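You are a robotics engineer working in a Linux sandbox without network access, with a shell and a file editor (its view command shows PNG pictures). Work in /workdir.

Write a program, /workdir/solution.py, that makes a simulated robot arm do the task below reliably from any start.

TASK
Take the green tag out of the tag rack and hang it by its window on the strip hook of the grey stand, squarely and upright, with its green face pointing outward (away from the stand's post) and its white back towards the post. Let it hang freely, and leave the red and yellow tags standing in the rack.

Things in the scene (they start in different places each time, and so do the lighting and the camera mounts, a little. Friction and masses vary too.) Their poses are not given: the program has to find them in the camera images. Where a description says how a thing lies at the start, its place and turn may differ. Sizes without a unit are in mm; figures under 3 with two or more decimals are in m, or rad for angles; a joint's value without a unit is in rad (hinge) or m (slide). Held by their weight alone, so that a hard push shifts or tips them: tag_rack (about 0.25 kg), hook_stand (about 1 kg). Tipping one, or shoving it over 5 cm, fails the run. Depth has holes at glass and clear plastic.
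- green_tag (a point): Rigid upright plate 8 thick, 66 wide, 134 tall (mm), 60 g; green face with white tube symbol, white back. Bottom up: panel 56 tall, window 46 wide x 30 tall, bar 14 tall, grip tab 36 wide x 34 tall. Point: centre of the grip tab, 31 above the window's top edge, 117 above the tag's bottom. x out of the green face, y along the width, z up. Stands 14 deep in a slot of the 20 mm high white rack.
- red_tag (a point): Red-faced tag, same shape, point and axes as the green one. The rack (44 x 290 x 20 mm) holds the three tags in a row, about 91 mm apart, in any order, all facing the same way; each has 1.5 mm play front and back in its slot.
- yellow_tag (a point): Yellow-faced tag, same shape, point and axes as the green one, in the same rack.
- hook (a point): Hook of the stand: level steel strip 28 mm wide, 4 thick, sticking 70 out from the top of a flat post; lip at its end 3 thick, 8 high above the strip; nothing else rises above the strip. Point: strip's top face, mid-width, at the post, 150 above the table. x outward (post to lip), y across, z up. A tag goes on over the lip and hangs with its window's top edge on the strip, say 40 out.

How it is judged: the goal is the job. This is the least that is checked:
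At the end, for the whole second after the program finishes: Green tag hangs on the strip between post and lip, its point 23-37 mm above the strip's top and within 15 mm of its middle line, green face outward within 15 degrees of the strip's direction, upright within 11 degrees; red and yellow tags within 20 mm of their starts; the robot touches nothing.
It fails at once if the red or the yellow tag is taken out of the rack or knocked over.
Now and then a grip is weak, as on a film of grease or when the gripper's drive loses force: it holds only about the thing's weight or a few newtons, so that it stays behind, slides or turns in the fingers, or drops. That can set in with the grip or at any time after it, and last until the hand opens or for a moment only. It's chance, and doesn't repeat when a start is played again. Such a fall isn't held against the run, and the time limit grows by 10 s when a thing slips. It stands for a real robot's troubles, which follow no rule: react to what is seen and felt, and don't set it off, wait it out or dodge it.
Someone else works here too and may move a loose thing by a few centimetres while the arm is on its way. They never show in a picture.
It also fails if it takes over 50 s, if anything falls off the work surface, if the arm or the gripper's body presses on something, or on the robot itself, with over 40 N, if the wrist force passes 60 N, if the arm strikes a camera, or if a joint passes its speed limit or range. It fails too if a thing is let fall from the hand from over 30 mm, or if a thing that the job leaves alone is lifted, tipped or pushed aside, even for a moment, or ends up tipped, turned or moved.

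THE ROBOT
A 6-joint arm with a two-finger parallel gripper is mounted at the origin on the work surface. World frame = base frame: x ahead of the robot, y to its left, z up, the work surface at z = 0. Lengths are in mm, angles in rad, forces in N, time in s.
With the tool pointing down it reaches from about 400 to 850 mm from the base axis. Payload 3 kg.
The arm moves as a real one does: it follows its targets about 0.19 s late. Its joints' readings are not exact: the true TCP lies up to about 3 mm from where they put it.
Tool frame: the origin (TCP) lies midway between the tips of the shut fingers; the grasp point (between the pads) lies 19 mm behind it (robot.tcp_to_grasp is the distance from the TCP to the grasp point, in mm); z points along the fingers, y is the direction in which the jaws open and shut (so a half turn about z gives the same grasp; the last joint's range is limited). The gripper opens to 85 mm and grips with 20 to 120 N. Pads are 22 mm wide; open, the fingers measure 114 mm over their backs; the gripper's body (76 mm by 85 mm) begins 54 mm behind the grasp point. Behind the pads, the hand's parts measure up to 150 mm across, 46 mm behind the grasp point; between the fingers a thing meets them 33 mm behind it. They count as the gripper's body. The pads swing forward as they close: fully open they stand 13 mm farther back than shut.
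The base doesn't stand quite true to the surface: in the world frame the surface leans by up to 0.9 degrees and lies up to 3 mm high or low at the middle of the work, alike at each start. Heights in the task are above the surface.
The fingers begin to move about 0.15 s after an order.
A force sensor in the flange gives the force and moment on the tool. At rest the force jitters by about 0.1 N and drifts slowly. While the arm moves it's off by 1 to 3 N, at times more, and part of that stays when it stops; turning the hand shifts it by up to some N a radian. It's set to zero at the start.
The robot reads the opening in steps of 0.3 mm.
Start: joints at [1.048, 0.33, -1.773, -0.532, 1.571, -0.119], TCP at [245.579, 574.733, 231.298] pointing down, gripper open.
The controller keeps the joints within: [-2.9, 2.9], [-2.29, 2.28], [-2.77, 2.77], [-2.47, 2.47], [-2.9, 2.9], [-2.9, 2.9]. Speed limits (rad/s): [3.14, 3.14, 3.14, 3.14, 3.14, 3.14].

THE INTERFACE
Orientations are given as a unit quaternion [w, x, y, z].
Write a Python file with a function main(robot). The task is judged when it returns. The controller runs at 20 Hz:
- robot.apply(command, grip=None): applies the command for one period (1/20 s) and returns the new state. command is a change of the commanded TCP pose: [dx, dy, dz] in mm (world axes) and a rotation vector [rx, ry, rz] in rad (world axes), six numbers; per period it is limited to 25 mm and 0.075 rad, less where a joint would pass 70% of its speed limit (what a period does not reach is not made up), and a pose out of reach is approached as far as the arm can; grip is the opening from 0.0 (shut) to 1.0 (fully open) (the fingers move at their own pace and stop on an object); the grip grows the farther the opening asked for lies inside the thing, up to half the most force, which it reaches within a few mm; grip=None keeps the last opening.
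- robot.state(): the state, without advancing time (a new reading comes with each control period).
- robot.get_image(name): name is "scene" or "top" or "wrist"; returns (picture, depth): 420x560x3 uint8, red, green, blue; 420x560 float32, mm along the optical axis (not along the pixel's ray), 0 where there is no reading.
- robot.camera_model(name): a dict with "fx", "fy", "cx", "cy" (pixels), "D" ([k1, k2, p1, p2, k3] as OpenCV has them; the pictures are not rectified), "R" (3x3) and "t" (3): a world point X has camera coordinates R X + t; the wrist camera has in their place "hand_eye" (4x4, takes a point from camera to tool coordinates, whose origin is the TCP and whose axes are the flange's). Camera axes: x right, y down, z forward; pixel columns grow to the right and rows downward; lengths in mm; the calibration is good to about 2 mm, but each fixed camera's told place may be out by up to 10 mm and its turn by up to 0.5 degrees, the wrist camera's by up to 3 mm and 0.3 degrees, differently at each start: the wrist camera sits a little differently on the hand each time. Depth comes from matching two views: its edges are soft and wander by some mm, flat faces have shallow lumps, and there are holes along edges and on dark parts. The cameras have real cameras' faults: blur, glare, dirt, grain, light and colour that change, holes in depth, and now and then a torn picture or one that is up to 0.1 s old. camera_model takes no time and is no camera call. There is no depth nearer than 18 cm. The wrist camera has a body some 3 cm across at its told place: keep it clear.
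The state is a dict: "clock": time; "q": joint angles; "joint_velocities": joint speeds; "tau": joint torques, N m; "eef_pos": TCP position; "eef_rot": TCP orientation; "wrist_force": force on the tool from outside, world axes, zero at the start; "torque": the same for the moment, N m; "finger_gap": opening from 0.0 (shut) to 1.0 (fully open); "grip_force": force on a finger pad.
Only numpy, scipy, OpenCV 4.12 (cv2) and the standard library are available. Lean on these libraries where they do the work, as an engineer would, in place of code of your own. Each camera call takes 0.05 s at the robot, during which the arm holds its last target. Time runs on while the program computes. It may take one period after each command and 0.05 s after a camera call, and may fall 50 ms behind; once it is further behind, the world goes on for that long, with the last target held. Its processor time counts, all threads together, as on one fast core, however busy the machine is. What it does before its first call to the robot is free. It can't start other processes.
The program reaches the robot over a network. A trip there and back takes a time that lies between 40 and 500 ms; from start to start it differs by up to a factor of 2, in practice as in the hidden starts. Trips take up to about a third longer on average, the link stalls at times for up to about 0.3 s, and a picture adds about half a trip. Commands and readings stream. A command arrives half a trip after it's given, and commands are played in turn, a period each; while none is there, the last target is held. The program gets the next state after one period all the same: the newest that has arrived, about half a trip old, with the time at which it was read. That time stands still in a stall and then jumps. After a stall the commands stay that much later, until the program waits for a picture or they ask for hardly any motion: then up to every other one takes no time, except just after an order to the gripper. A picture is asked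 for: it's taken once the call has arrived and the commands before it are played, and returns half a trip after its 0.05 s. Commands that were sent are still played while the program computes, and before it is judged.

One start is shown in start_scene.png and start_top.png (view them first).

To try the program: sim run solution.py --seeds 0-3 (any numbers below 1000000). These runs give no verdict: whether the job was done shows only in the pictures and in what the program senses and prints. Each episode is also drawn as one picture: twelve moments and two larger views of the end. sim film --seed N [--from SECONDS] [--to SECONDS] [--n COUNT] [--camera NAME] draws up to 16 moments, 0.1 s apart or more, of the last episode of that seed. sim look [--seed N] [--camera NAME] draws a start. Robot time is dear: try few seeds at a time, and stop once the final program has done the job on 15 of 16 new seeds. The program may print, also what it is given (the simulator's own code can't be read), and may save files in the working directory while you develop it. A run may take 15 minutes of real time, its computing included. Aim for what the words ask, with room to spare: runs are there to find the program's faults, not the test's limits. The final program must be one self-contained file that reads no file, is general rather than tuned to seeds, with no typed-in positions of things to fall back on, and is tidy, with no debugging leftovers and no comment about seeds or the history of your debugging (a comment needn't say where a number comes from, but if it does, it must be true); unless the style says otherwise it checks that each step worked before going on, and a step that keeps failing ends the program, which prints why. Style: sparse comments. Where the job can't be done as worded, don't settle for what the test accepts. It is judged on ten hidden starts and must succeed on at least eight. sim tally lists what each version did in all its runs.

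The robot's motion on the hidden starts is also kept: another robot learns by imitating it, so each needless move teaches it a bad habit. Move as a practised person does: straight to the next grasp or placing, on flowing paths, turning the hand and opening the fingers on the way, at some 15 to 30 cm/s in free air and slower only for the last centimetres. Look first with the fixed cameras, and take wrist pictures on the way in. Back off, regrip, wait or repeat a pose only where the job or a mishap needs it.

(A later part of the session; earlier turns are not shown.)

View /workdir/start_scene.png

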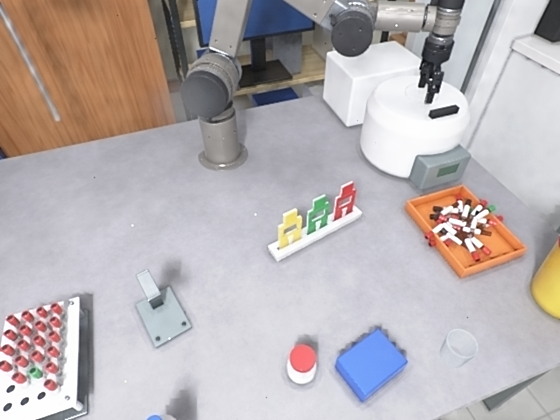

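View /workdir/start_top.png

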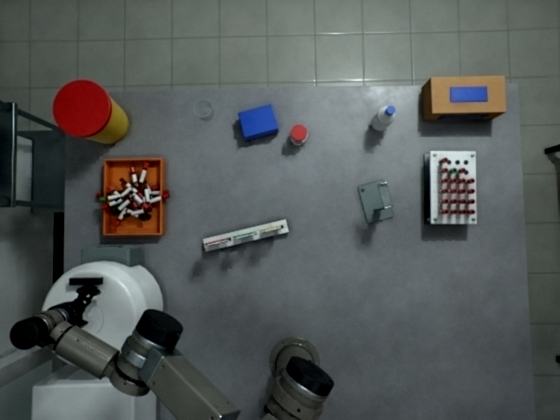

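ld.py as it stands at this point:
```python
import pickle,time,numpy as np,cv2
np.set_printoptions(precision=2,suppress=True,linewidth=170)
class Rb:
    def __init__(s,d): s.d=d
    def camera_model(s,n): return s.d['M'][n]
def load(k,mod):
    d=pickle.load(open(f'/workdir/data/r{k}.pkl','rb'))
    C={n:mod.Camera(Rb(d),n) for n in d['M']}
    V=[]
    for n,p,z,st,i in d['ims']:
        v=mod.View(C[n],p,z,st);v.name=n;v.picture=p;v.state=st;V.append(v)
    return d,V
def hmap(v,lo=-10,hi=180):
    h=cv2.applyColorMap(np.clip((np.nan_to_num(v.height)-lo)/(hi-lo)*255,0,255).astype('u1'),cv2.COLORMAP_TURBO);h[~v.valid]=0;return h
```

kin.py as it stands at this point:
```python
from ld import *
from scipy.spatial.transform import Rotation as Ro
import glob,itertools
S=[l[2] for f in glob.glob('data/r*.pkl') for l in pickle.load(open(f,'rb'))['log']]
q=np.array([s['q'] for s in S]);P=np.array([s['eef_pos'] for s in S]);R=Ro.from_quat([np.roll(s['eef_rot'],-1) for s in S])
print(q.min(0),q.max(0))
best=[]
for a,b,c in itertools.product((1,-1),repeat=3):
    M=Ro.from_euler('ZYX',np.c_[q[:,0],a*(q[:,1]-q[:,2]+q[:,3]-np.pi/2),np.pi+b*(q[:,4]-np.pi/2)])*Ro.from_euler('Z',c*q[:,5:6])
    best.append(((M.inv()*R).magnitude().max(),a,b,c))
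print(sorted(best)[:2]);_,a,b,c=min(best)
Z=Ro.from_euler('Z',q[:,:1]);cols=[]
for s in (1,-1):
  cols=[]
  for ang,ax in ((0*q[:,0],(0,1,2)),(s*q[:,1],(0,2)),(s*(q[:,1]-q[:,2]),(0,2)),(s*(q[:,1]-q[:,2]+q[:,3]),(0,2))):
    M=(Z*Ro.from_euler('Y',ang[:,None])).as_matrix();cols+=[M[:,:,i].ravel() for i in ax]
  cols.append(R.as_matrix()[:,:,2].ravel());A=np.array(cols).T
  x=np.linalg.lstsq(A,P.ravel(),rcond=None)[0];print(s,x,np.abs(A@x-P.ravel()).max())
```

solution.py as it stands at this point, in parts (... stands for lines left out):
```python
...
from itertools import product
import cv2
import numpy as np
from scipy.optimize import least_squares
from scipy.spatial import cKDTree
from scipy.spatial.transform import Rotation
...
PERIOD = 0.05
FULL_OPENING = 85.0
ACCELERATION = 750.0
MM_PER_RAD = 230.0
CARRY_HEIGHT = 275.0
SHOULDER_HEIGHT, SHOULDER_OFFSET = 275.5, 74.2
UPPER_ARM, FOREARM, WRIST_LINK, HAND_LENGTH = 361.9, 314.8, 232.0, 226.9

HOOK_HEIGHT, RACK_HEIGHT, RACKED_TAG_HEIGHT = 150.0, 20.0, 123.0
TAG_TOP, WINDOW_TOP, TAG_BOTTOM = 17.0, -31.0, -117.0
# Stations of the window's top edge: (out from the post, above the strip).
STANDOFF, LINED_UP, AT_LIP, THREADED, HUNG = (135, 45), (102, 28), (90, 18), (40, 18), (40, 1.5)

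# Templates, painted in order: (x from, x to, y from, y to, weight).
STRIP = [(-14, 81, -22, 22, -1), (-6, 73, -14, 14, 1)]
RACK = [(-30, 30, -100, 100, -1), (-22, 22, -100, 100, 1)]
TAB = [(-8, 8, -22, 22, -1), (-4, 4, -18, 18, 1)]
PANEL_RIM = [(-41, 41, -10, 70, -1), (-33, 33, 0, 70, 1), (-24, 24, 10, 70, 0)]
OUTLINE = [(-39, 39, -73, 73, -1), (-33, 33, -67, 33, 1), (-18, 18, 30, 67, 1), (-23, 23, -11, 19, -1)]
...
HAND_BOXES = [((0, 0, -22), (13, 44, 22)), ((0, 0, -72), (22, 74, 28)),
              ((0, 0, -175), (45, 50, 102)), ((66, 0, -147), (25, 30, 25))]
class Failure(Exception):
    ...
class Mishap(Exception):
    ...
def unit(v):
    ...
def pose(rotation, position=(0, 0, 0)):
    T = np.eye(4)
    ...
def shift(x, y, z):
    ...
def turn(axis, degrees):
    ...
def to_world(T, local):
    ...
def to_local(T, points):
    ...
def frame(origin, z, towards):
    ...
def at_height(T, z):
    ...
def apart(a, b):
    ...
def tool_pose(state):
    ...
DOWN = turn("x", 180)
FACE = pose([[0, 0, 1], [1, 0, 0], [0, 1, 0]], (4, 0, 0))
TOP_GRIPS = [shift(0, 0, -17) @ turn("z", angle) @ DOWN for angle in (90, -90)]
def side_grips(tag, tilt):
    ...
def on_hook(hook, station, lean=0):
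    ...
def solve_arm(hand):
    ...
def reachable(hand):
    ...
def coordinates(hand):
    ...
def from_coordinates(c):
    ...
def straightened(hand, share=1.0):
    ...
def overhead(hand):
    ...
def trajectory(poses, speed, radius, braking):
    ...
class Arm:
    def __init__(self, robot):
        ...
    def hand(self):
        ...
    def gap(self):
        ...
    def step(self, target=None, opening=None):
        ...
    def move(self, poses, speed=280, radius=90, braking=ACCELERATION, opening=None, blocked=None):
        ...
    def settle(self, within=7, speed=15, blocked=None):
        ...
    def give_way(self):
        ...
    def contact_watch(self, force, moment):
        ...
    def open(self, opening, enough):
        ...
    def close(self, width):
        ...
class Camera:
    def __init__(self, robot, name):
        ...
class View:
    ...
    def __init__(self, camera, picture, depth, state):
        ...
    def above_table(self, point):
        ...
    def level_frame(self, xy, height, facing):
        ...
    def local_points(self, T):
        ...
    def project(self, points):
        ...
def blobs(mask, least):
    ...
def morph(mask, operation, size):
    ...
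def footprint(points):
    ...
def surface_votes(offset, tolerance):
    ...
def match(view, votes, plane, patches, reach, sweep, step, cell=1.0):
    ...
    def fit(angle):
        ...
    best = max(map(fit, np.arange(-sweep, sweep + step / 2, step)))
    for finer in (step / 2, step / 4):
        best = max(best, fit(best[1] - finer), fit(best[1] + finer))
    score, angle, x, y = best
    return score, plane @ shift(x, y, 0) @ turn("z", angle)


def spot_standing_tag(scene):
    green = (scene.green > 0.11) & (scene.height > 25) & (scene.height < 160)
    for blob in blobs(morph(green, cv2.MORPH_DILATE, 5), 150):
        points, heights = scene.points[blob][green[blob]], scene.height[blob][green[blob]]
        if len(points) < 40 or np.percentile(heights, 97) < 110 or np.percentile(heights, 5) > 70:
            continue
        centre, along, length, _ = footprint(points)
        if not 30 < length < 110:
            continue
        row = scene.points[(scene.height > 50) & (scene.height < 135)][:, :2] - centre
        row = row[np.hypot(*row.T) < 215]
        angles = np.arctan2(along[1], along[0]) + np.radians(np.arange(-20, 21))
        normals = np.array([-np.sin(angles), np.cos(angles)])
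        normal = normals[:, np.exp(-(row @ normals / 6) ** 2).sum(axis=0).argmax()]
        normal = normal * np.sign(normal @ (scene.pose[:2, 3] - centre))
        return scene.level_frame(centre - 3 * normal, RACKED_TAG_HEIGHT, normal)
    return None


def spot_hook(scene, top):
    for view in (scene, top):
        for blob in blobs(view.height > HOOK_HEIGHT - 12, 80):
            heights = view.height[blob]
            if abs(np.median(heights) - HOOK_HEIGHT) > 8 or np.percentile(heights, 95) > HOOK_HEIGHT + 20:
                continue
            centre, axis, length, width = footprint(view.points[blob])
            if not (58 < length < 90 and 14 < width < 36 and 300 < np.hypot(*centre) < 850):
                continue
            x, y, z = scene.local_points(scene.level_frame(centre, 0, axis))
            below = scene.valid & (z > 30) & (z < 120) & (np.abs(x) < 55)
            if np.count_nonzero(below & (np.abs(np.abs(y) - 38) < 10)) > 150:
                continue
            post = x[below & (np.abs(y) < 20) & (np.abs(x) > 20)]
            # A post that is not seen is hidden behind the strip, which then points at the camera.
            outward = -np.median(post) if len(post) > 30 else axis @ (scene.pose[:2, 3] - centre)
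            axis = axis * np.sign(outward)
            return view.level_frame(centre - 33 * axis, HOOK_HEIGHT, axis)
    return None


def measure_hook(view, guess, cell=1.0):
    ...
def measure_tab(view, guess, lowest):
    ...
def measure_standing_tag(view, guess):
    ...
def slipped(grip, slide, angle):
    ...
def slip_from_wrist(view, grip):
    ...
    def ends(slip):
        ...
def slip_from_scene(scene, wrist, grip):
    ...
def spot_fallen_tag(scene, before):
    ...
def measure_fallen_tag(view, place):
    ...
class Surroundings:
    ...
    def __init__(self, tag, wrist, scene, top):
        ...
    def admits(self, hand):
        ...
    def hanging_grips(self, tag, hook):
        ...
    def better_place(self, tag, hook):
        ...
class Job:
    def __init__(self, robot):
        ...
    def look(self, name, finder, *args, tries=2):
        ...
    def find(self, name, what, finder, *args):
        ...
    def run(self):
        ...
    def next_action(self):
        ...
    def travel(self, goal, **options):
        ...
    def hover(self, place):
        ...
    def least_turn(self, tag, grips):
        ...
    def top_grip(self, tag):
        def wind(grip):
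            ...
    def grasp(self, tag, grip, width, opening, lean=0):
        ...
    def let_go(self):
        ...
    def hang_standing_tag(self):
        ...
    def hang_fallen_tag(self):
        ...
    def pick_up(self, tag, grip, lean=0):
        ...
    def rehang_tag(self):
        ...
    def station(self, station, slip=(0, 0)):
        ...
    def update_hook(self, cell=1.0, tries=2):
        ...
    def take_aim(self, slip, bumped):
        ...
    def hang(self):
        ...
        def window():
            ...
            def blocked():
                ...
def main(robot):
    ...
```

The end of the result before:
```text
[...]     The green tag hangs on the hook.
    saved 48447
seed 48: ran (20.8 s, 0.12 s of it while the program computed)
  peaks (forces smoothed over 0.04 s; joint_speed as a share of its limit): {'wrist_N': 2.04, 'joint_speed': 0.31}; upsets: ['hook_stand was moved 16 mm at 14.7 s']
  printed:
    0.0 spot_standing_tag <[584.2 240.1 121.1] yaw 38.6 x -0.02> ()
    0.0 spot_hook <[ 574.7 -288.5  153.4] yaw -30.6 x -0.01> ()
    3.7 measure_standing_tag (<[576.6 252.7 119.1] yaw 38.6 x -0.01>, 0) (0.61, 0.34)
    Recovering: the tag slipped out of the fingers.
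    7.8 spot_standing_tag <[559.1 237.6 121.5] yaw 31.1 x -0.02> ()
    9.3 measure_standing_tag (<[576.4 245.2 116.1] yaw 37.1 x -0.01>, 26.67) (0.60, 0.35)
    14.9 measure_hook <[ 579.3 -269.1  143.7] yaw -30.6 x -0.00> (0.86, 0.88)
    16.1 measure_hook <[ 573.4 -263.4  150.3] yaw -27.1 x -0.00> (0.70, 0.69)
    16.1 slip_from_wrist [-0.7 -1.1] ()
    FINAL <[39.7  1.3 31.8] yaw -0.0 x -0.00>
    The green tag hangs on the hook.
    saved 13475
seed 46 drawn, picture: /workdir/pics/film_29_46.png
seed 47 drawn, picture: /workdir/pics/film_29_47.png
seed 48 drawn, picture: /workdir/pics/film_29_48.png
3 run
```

```bash
cd /workdir; cat > show.py <<'E'
from ld import *;import solution as S,sys
A=[]
for a in sys.argv[1:]:
    k,n,t=a.split(':');d,V=load(k,S)
    v=min((v for v in V if v.name[0]==n),key=lambda v:abs(v.state['clock']-float(t)))
    A.append(np.vstack([v.picture[...,::-1],hmap(v,hi=230)]))
while len(A)%3: A.append(A[0]*0)
cv2.imwrite('m.png',np.vstack([np.hstack(A[i:i+3]) for i in range(0,len(A),3)]))
E
python3 show.py 20150:s:0 20150:s:8.3 20150:w:16.1 22567:w:14.5 48447:w:9 48447:w:14.7; cp m.png m2.png; python3 show.py 13475:s:0 13475:t:0 13475:w:9.3 22567:s:14.8 48447:s:7.3 13475:s:7.8
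```

View /workdir/m2.png

View /workdir/m.png

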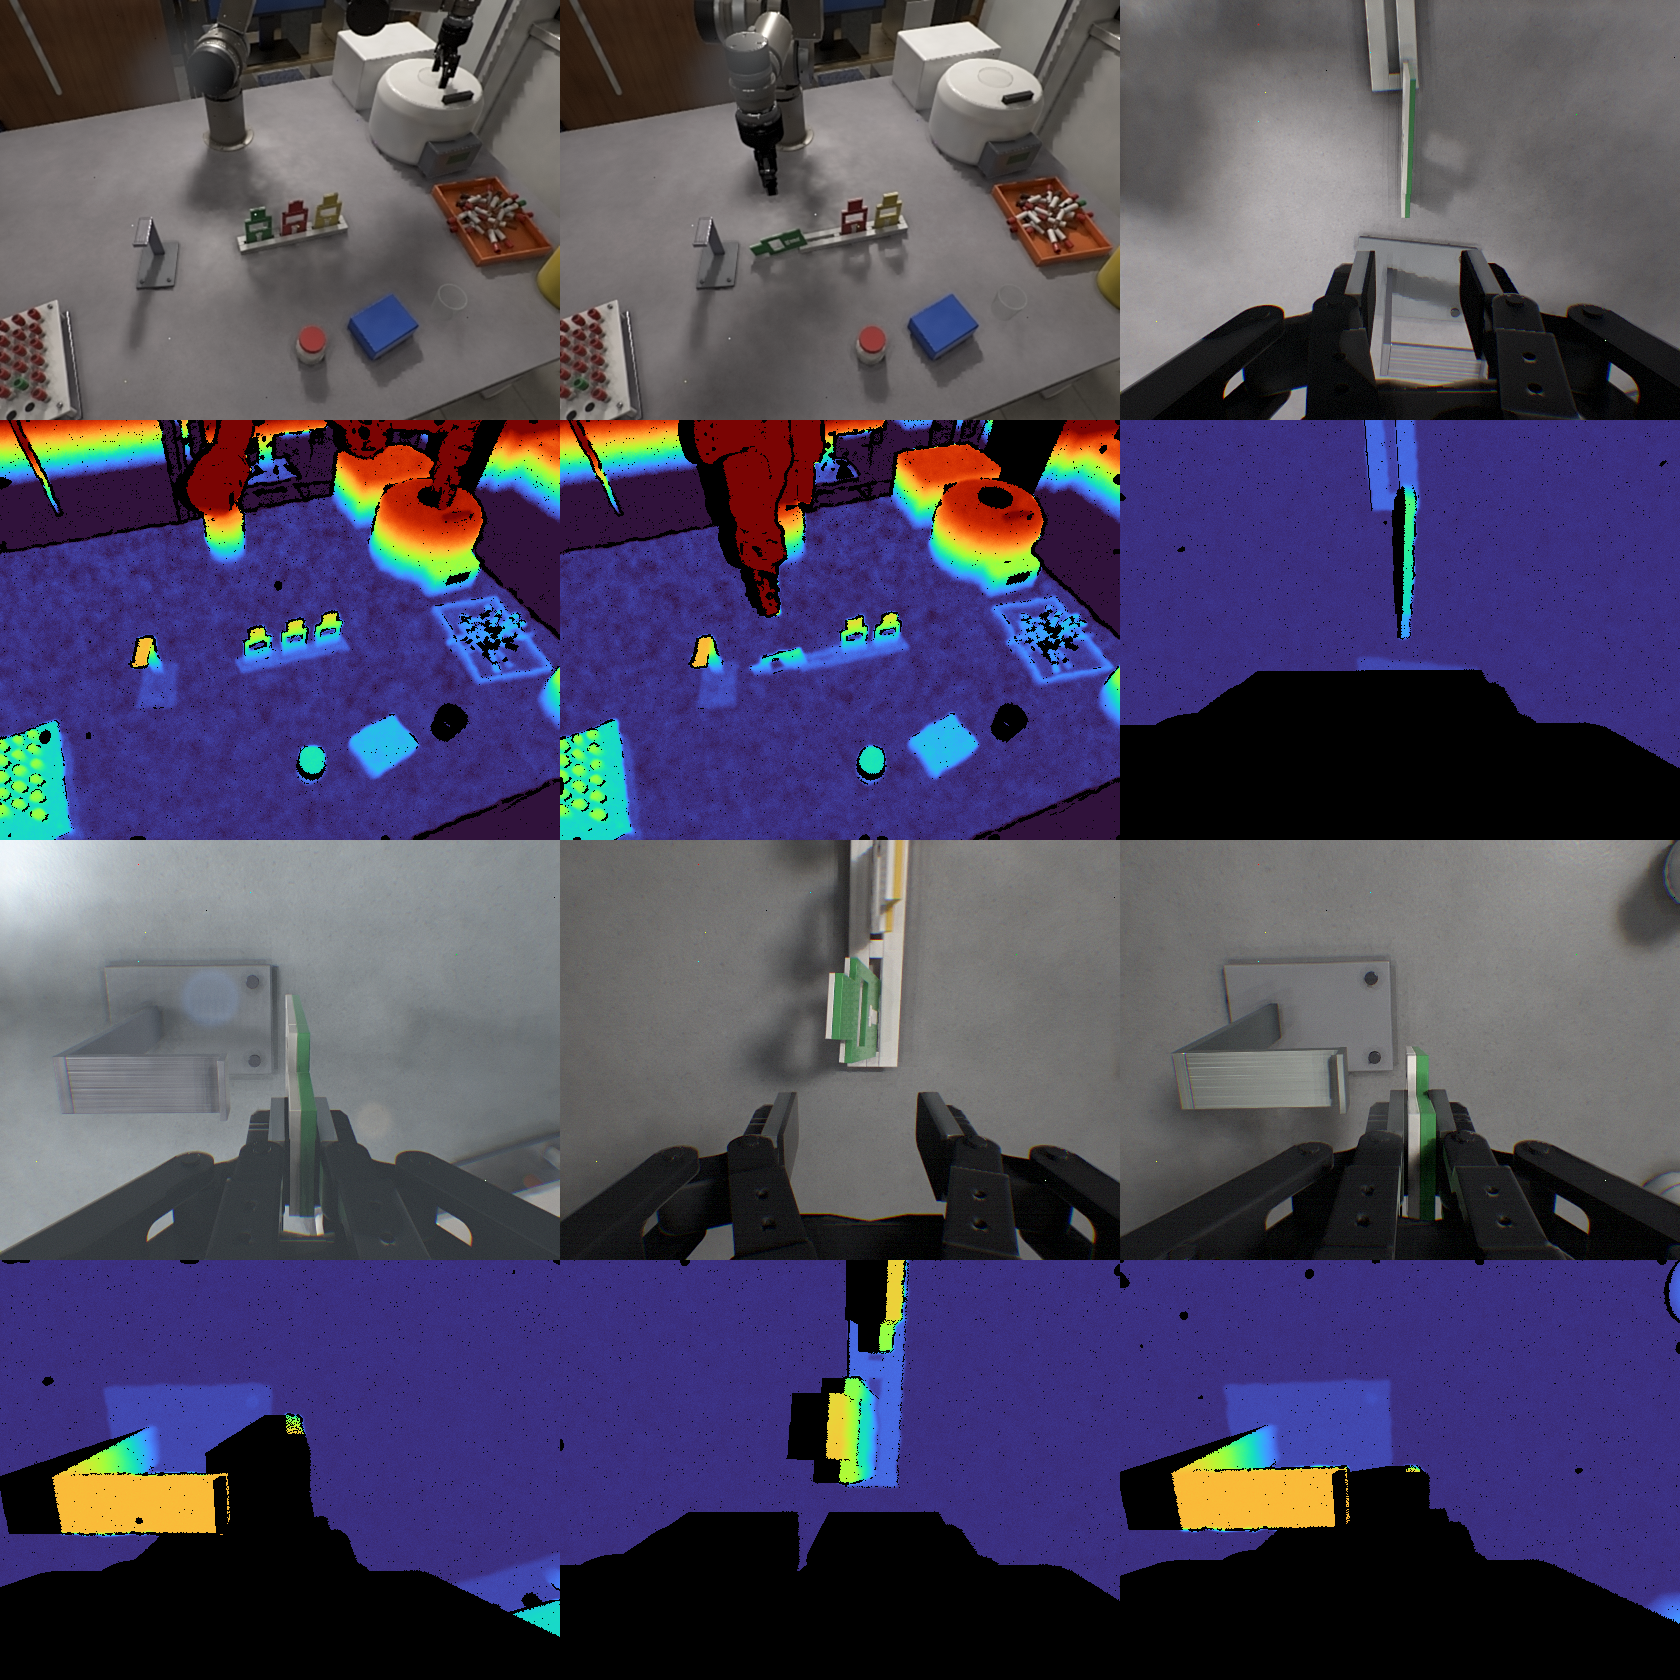

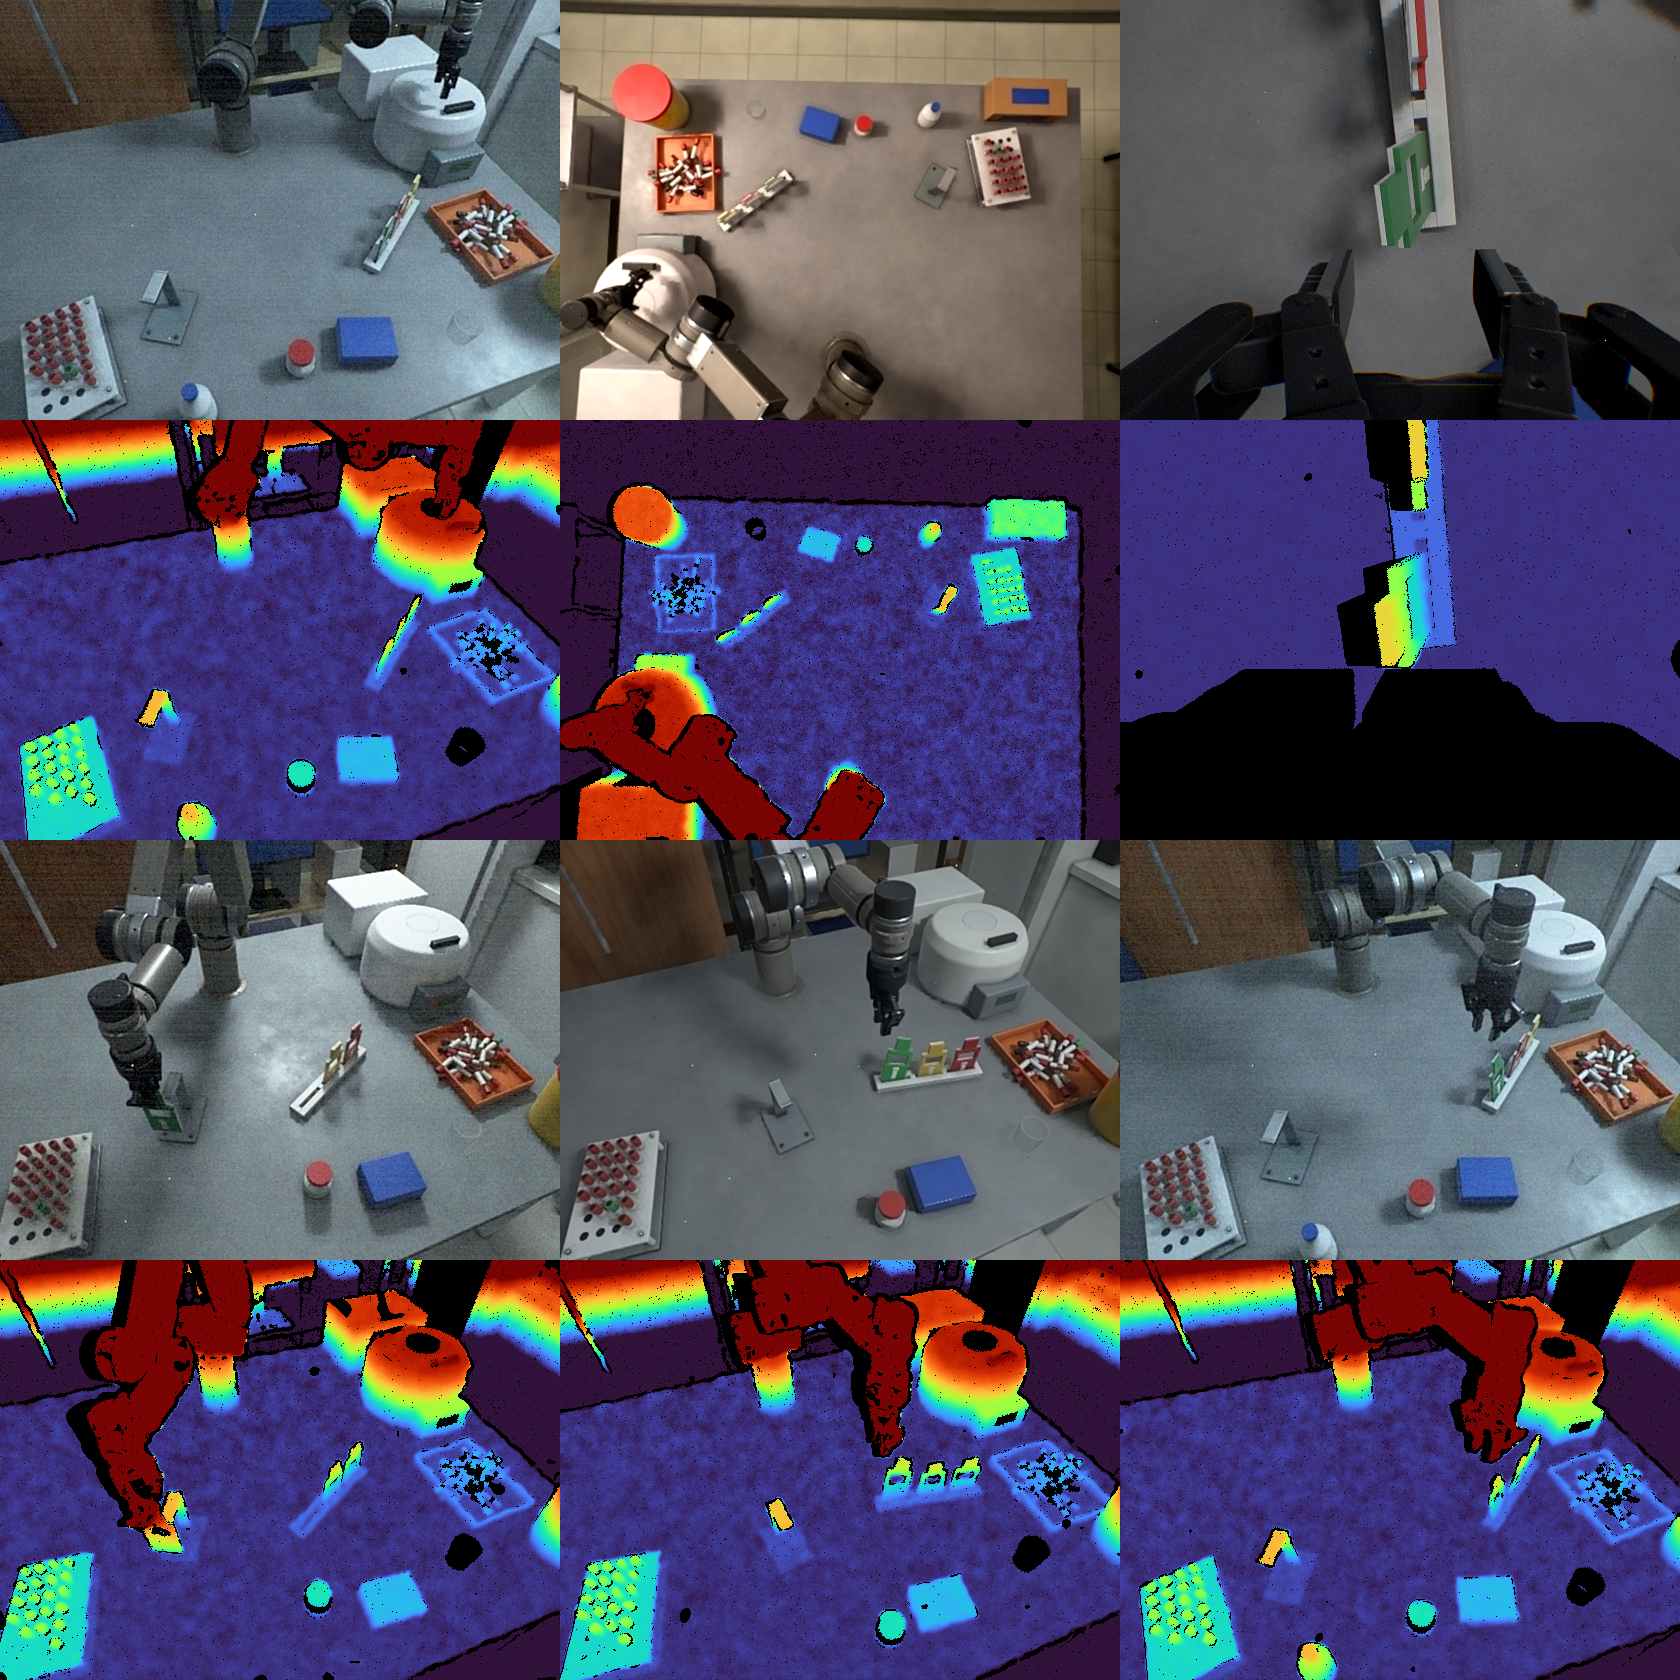

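```bash
cd /workdir; cat > t4.py <<'E'
from ld import *;import solution as S,glob
A=[]
for f in sorted(glob.glob('data/r*.pkl')):
    k=f[6:-4];d,V=load(k,S)
    W=[(v,i[4]) for v,i in zip(V,d['ims']) if v.name=='wrist' and 4<v.state['finger_gap']*85<10 and v.state['grip_force']>1]
    if len(W)>=2:
        (a,i),(b,_)=W[0],W[1];s0=d['log'][i-1][2];s1=a.state
        p=b.hand[:3,3];dz=a.above_table(p)-b.above_table(p);m=s0['eef_pos'][2]-s1['eef_pos'][2];dt=s1['clock']-s0['clock']
        print(k,'dz %.1f moved %.1f dt %.2f -> age %.3f'%(dz,m,dt,dz/m*dt))
    if W: A.append(np.clip(W[-1][0].green*700+40,0,255).astype('u1')[100:420,280:330])
cv2.imwrite('m.png',cv2.resize(np.hstack(A),None,fx=3,fy=3))
E
python3 t4.py; rm pics/look*; for s in $(seq 100 147); do sim look --seed $s >/dev/null; done; python3 -c "
import cv2,numpy as np,glob,os
F=sorted(glob.glob('pics/look*'),key=os.path.getmtime)
I=[cv2.putText(cv2.imread(f)[120:330,250:490].copy(),str(100+i),(3,15),0,.5,(0,255,255)) for i,f in enumerate(F)]
cv2.imwrite('m2.png',np.vstack([np.hstack(I[i*8:i*8+8]) for i in range(6)]))"
```

View /workdir/m.png

View /workdir/m2.png

```text
11372 dz 5.1 moved 14.2 dt 0.16 -> age 0.057
13475 dz 6.4 moved 15.1 dt 0.17 -> age 0.070
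19824 dz 1.9 moved 5.8 dt 0.17 -> age 0.054
22567 dz 9.5 moved 40.2 dt 0.35 -> age 0.083
24731 dz 0.5 moved 1.8 dt 0.24 -> age 0.064
31524 dz 7.2 moved 28.3 dt 0.27 -> age 0.068
34026 dz 2.9 moved 9.8 dt 0.21 -> age 0.062
3911 dz 3.2 moved 7.8 dt 0.16 -> age 0.065
48447 dz 8.5 moved 20.4 dt 0.19 -> age 0.080
```

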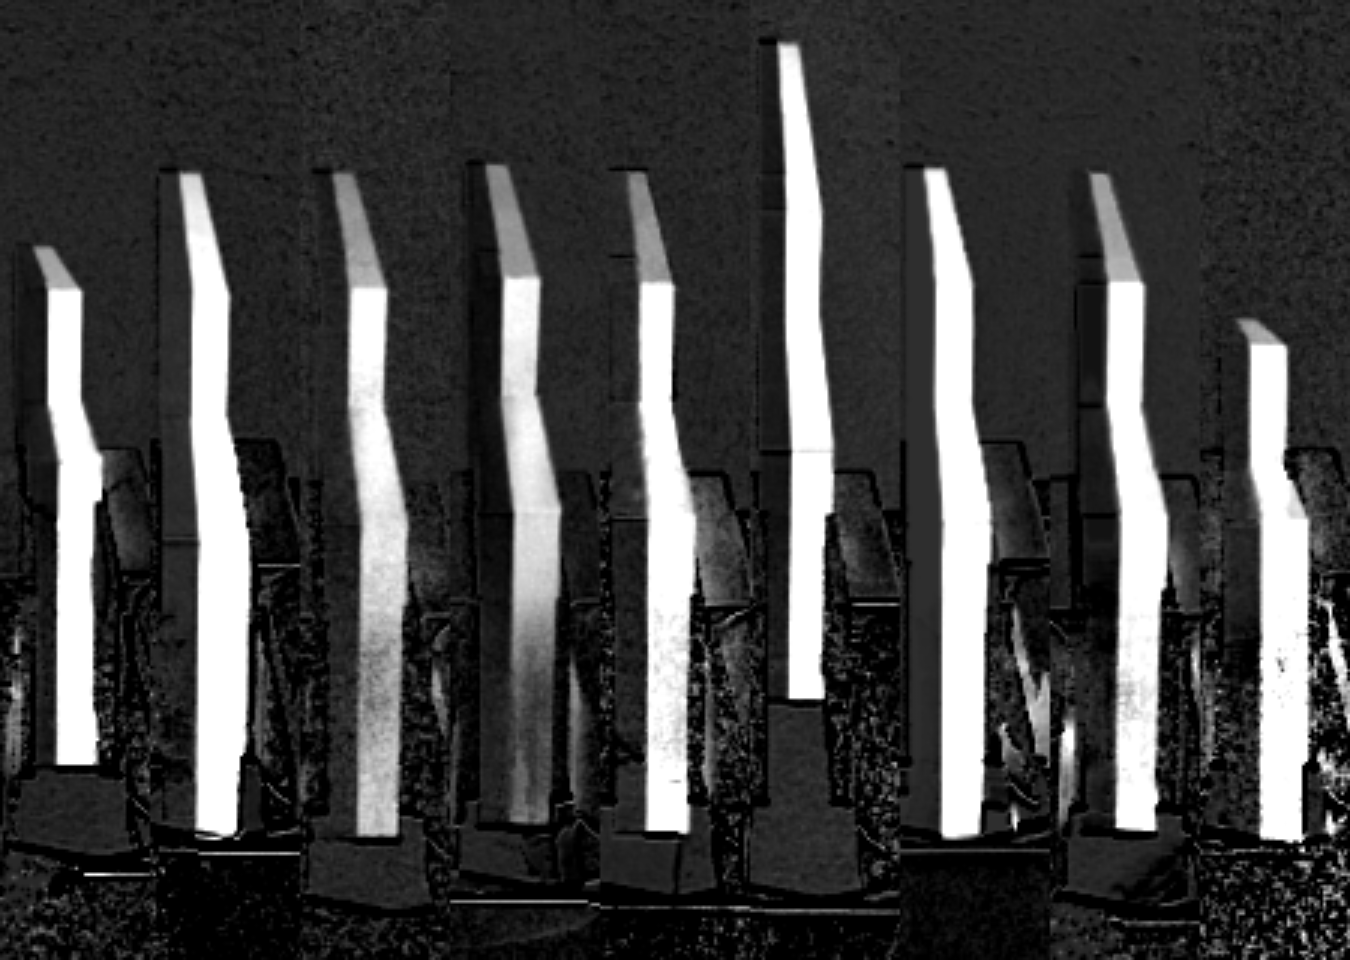

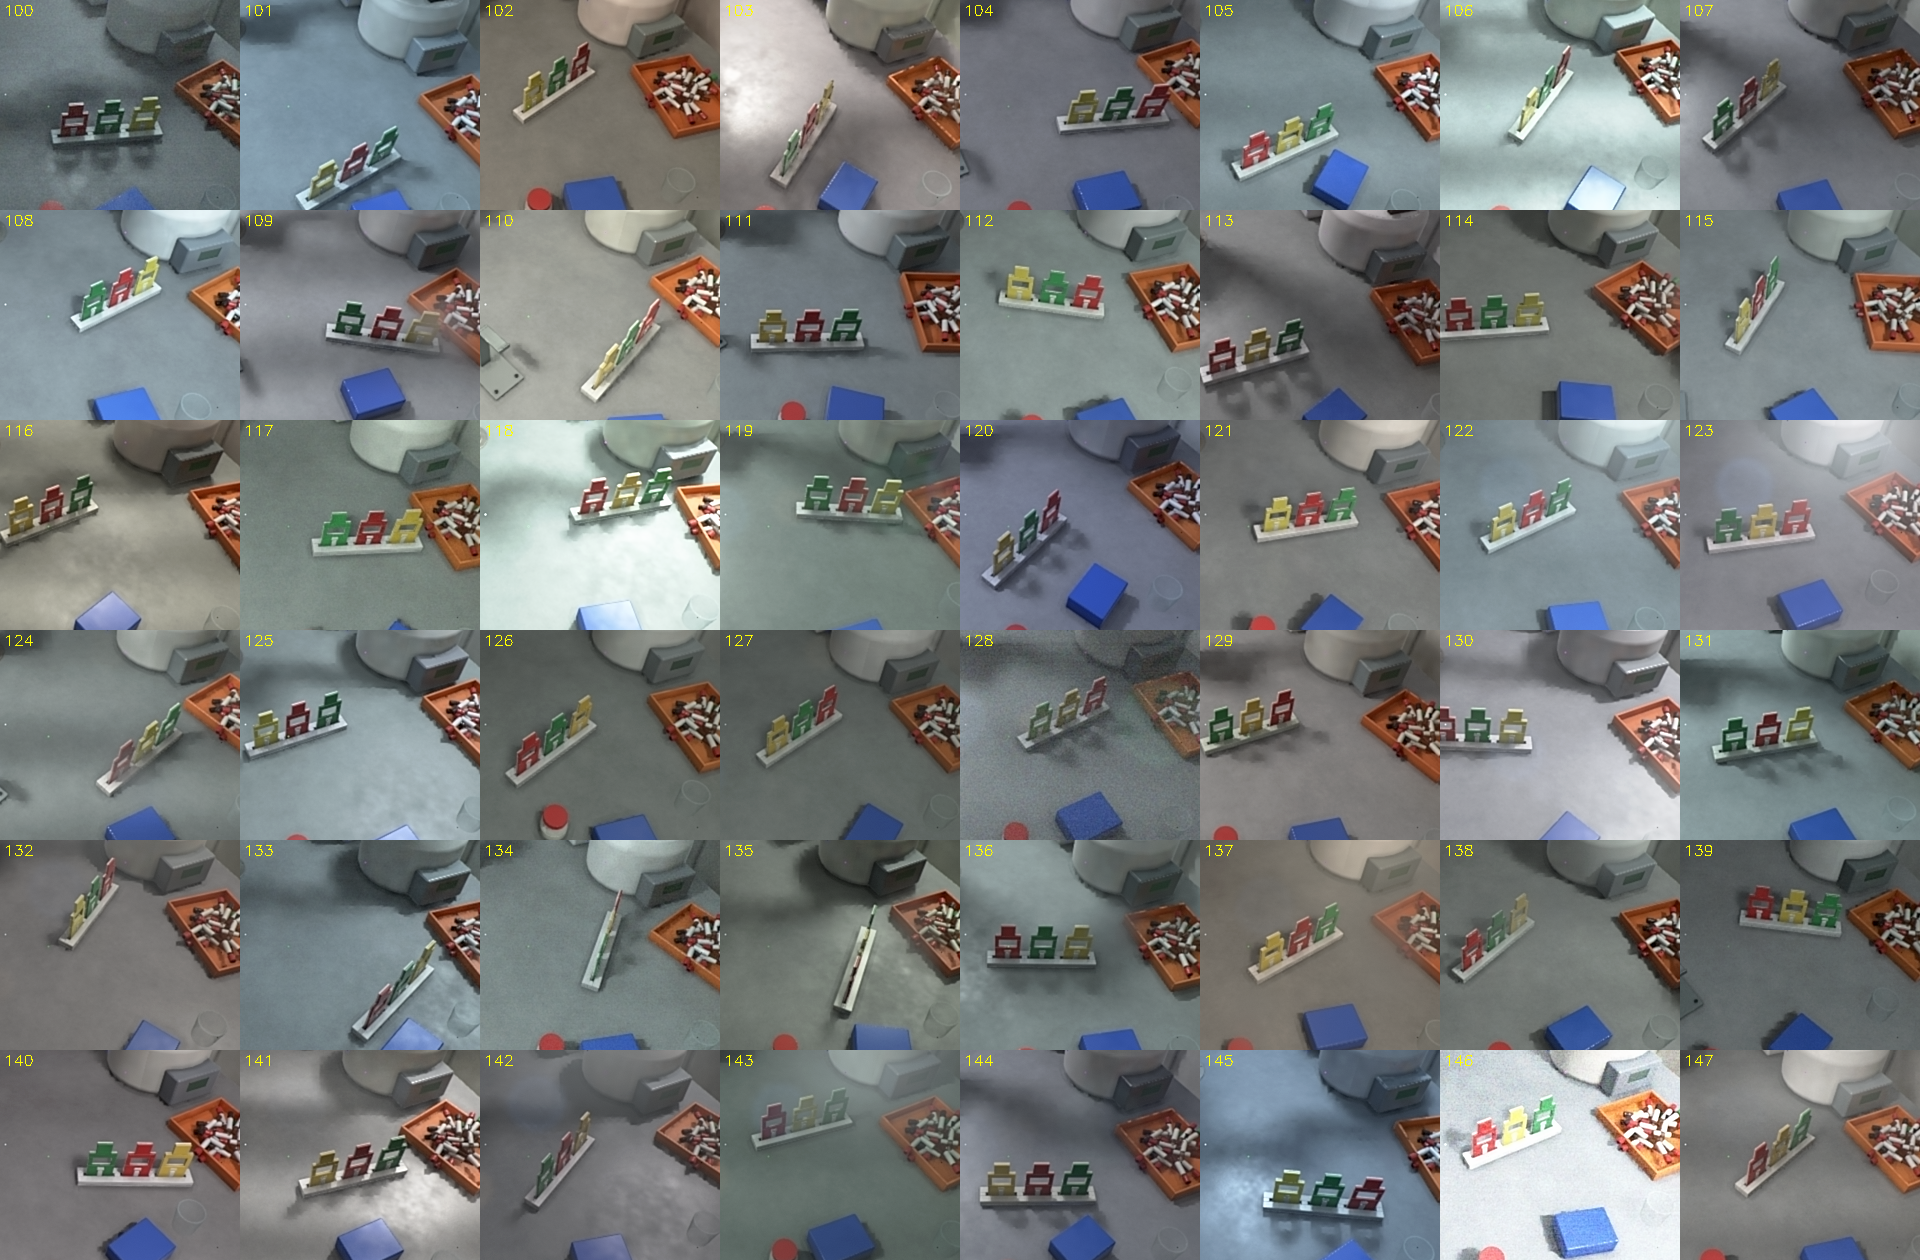

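```bash
cd /workdir; cat > g.py <<'E'
import numpy as np
def main(robot):
    for n in ('top','scene'): robot.get_image(n)
E
cat g.py rec.py > run.py; for s in 133-135 128 143 146 103; do sim run run.py --seeds $s | grep -E "^seed|saved" | paste - -; done
python3 - <<'E'
s=open('solution.py').read()
a,b=s.index('def spot_standing_tag'),s.index('def spot_hook')
s=s[:a]+'''def spot_rack(view):
    """Frame at the foot of the middle one of three thin plates in a row."""
    xy = view.points[(view.height > 45) & (view.height < 145)][:, :2]
    xy = xy[(np.abs(np.hypot(*xy.T) - 600) < 350) & (xy[:, 0] > 0)]
    occupied = np.zeros((240, 480), np.float32)
    occupied[tuple((xy / 4 + (0, 240)).astype(int).T)] = 1
    cells = (np.argwhere(occupied) + (0.5, -239.5)) * 4
    along = cells[cv2.blur(occupied, (11, 11))[occupied > 0] < 0.5]
    tree, best = cKDTree(cells), (0, None, None)
    angles = np.radians(np.arange(-90, 90, 1.5))
    normals = np.column_stack([np.cos(angles), np.sin(angles)])
    slides = np.arange(-124, 125, 4)
    for seed in along[np.unique(along // 24, axis=0, return_index=True)[1]]:
        near = cells[tree.query_ball_point(seed, 255)] - seed
        off = np.abs(near @ normals.T)
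        normal = normals[(np.clip(1.5 - off / 6, 0, 1) - (np.abs(off - 22) < 8)).sum(axis=0).argmax()]
        x, y = near @ normal, near @ (-normal[1], normal[0])
        y = y[np.abs(x) < 30, None] - slides
        near, x = near[np.abs(x) < 30], x[np.abs(x) < 30, None]
        slot = np.clip(np.rint(y / TAG_PITCH), -1, 1)
        weight = np.clip((36 - np.abs(y - slot * TAG_PITCH)) / 10, -1, 1) * (np.abs(x) < 10) * (np.abs(y) < 150)
        plates = np.array([(weight * (slot == k)).sum(axis=0) for k in (-1, 0, 1)])
        scores = np.cbrt(plates.clip(0).prod(axis=0)) - ((np.abs(x) > 16) & (np.abs(y) < 125)).sum(axis=0) / 3
        i = scores.argmax()
        if scores[i] > best[0]:
            centre, axis, _, _ = footprint(seed + near[weight[:, i] > 0])
            best = scores[i], centre, np.array([axis[1], -axis[0]])
    score, centre, normal = best
    print(round(score,1),end=' ')
    return view.level_frame(centre, 0, normal * np.sign(normal[0])) if score > 8 else None


def spot_tag(*views):
    """The greenest of the three tags, from the view that tells them apart best."""
    best = (0, None)
    samples = [(0, y, z) for y in np.linspace(-14, 14, 8) for z in (0, 8, TAG_TOP)]
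    for view in views:
        rack = spot_rack(view)
        if rack is None:
            continue
        tags = [rack @ shift(0, k * TAG_PITCH, RACKED_TAG_HEIGHT) for k in (-1, 0, 1)]
        green = cv2.blur(view.green, (5, 5))
        pixels = np.float32([view.project(to_world(tag, samples)) for tag in tags])
        scores = cv2.remap(green, pixels, None, cv2.INTER_LINEAR).mean(axis=1)
        print(scores*100,end=' ')
        if scores.max() - np.median(scores) > best[0]:
            best = scores.max() - np.median(scores), tags[scores.argmax()]
        if best[0] > 0.1:
            break
    return best[1]


'''+s[b:]
s=s.replace("HOOK_HEIGHT, RACK_HEIGHT, RACKED_TAG_HEIGHT = 150.0, 20.0, 123.0","HOOK_HEIGHT, RACK_HEIGHT, RACKED_TAG_HEIGHT, TAG_PITCH = 150.0, 20.0, 123.0, 91.0")
open('s2.py','w').write(s)
E
cat > t5.py <<'E'
from ld import *;import glob,sys,importlib
S=importlib.import_module(sys.argv[1]);import old
yaw=lambda T:round(np.degrees(np.arctan2(T[1,0],T[0,0])))
for f in sorted(glob.glob('data/[ar]*.pkl')):
    d=pickle.load(open(f,'rb'));V={}
    if 'M' not in d: d=dict(M={n:d[n][0] for n in ('scene','top')},ims=[(n,*d[n][1:],d['state'],0) for n in ('scene','top')])
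    for n,p,z,st,i in d['ims']:
        if i==0 and n not in V: V[n]=S.View(S.Camera(Rb(d),n),p,z,st if hasattr(S,'_') or 'state' in S.View.__init__.__code__.co_varnames else S.tool_pose(st))
    o=old.spot_standing_tag(V['scene']);print(f[5:-4].ljust(7),'hook',S.spot_hook(V['scene'],V.get('top',V['scene'])) is not None,end=' | ')
    for n in sorted(V):
        t=time.process_time();T=S.spot_tag(V[n]);t=time.process_time()-t
        print(n,None if T is None else (T[:2,3].round(),yaw(T)) if o is None else (S.to_local(o,T[:3,3])[:2].round().tolist(),yaw(T)-yaw(o)),round(t,2),end=' | ')
    print()
E
cp solution.py old.py; OMP_NUM_THREADS=1 OPENBLAS_NUM_THREADS=1 python3 t5.py s2
```

```text
seed 133: ran (1.57 s)	    saved 51931
seed 134: ran (1.6 s)	    saved 1292
seed 135: ran (1.66 s)	    saved 9231
seed 128: ran (1.62 s)	    saved 8590
seed 143: ran (1.64 s)	    saved 50855
seed 146: ran (1.6 s)	    saved 6191
seed 103: ran (1.58 s)	    saved 31102
a0      hook True | 54.9 [-52.6   20.22  -7.66] scene ([7.0, 2.0], 4) 0.11 | 36.7 [-21.28  -2.01 -10.55] top ([14.0, 17.0], 5) 0.12 | 
a1      hook True | 56.0 [ 16.03  -1.89 -29.79] scene ([4.0, 2.0], 1) 0.11 | 37.7 [  9.6   -0.97 -11.3 ] top ([2.0, 22.0], 0) 0.12 | 
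a2      hook True | 57.9 [ -8.92  24.47 -58.33] scene ([4.0, -0.0], 2) 0.13 | 31.4 [ -8.74   1.69 -14.96] top ([26.0, 0.0], 3) 0.11 | 
a3      hook True | 53.0 [-12.34 -68.92  21.47] scene ([5.0, -4.0], -2) 0.08 | 37.6 [ -9.55 -24.5    7.06] top ([12.0, -9.0], -5) 0.09 | 
a4      hook True | 53.2 [ 18.81  -8.29 -47.06] scene ([6.0, -2.0], 3) 0.08 | 27.7 [  5.12  -7.62 -15.29] top ([14.0, -3.0], 2) 0.12 | 
a5      hook True | 60.3 [-61.91  18.74  -7.29] scene ([2.0, 2.0], 0) 0.14 | 43.0 [-19.4    5.1  -10.18] top ([7.0, 0.0], -1) 0.1 | 
a6      hook True | 53.1 [ -6.11  12.76 -29.79] scene ([2.0, 6.0], -1) 0.09 | 46.1 [ -6.96   8.7  -23.54] top ([0.0, 4.0], 0) 0.1 | 
a7      hook True | 56.9 [ -7.   -87.5   27.18] scene ([12.0, -0.0], -4) 0.09 | 26.4 [ -4.13 -12.71   4.74] top ([21.0, 2.0], -1) 0.1 | 
r11372  hook True | 57.7 [ 16.11 -39.55  -6.2 ] scene ([4.0, 0.0], 3) 0.08 | 32.6 [  5.15 -19.42  -7.04] top ([5.0, -0.0], 4) 0.13 | 
r1292   hook True | 25.5 [  7.73  -8.28 -18.67] scene ([1.0, -4.0], -1) 0.09 | 47.5 [  9.43  -6.94 -23.37] top ([-0.0, -15.0], 0) 0.11 | 
r13475  hook True | 37.0 [  7.13 -24.47  -6.14] scene ([2.0, 5.0], -1) 0.14 | 42.3 [  5.99 -12.84   0.45] top ([9.0, -1.0], 0) 0.15 | 
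Traceback (most recent call last):
  File "/workdir/t5.py", line 9, in <module>
    o=old.spot_standing_tag(V['scene']);print(f[5:-4].ljust(7),'hook',S.spot_hook(V['scene'],V.get('top',V['scene'])) is not None,end=' | ')
                            ~^^^^^^^^^
KeyError: 'scene'
```

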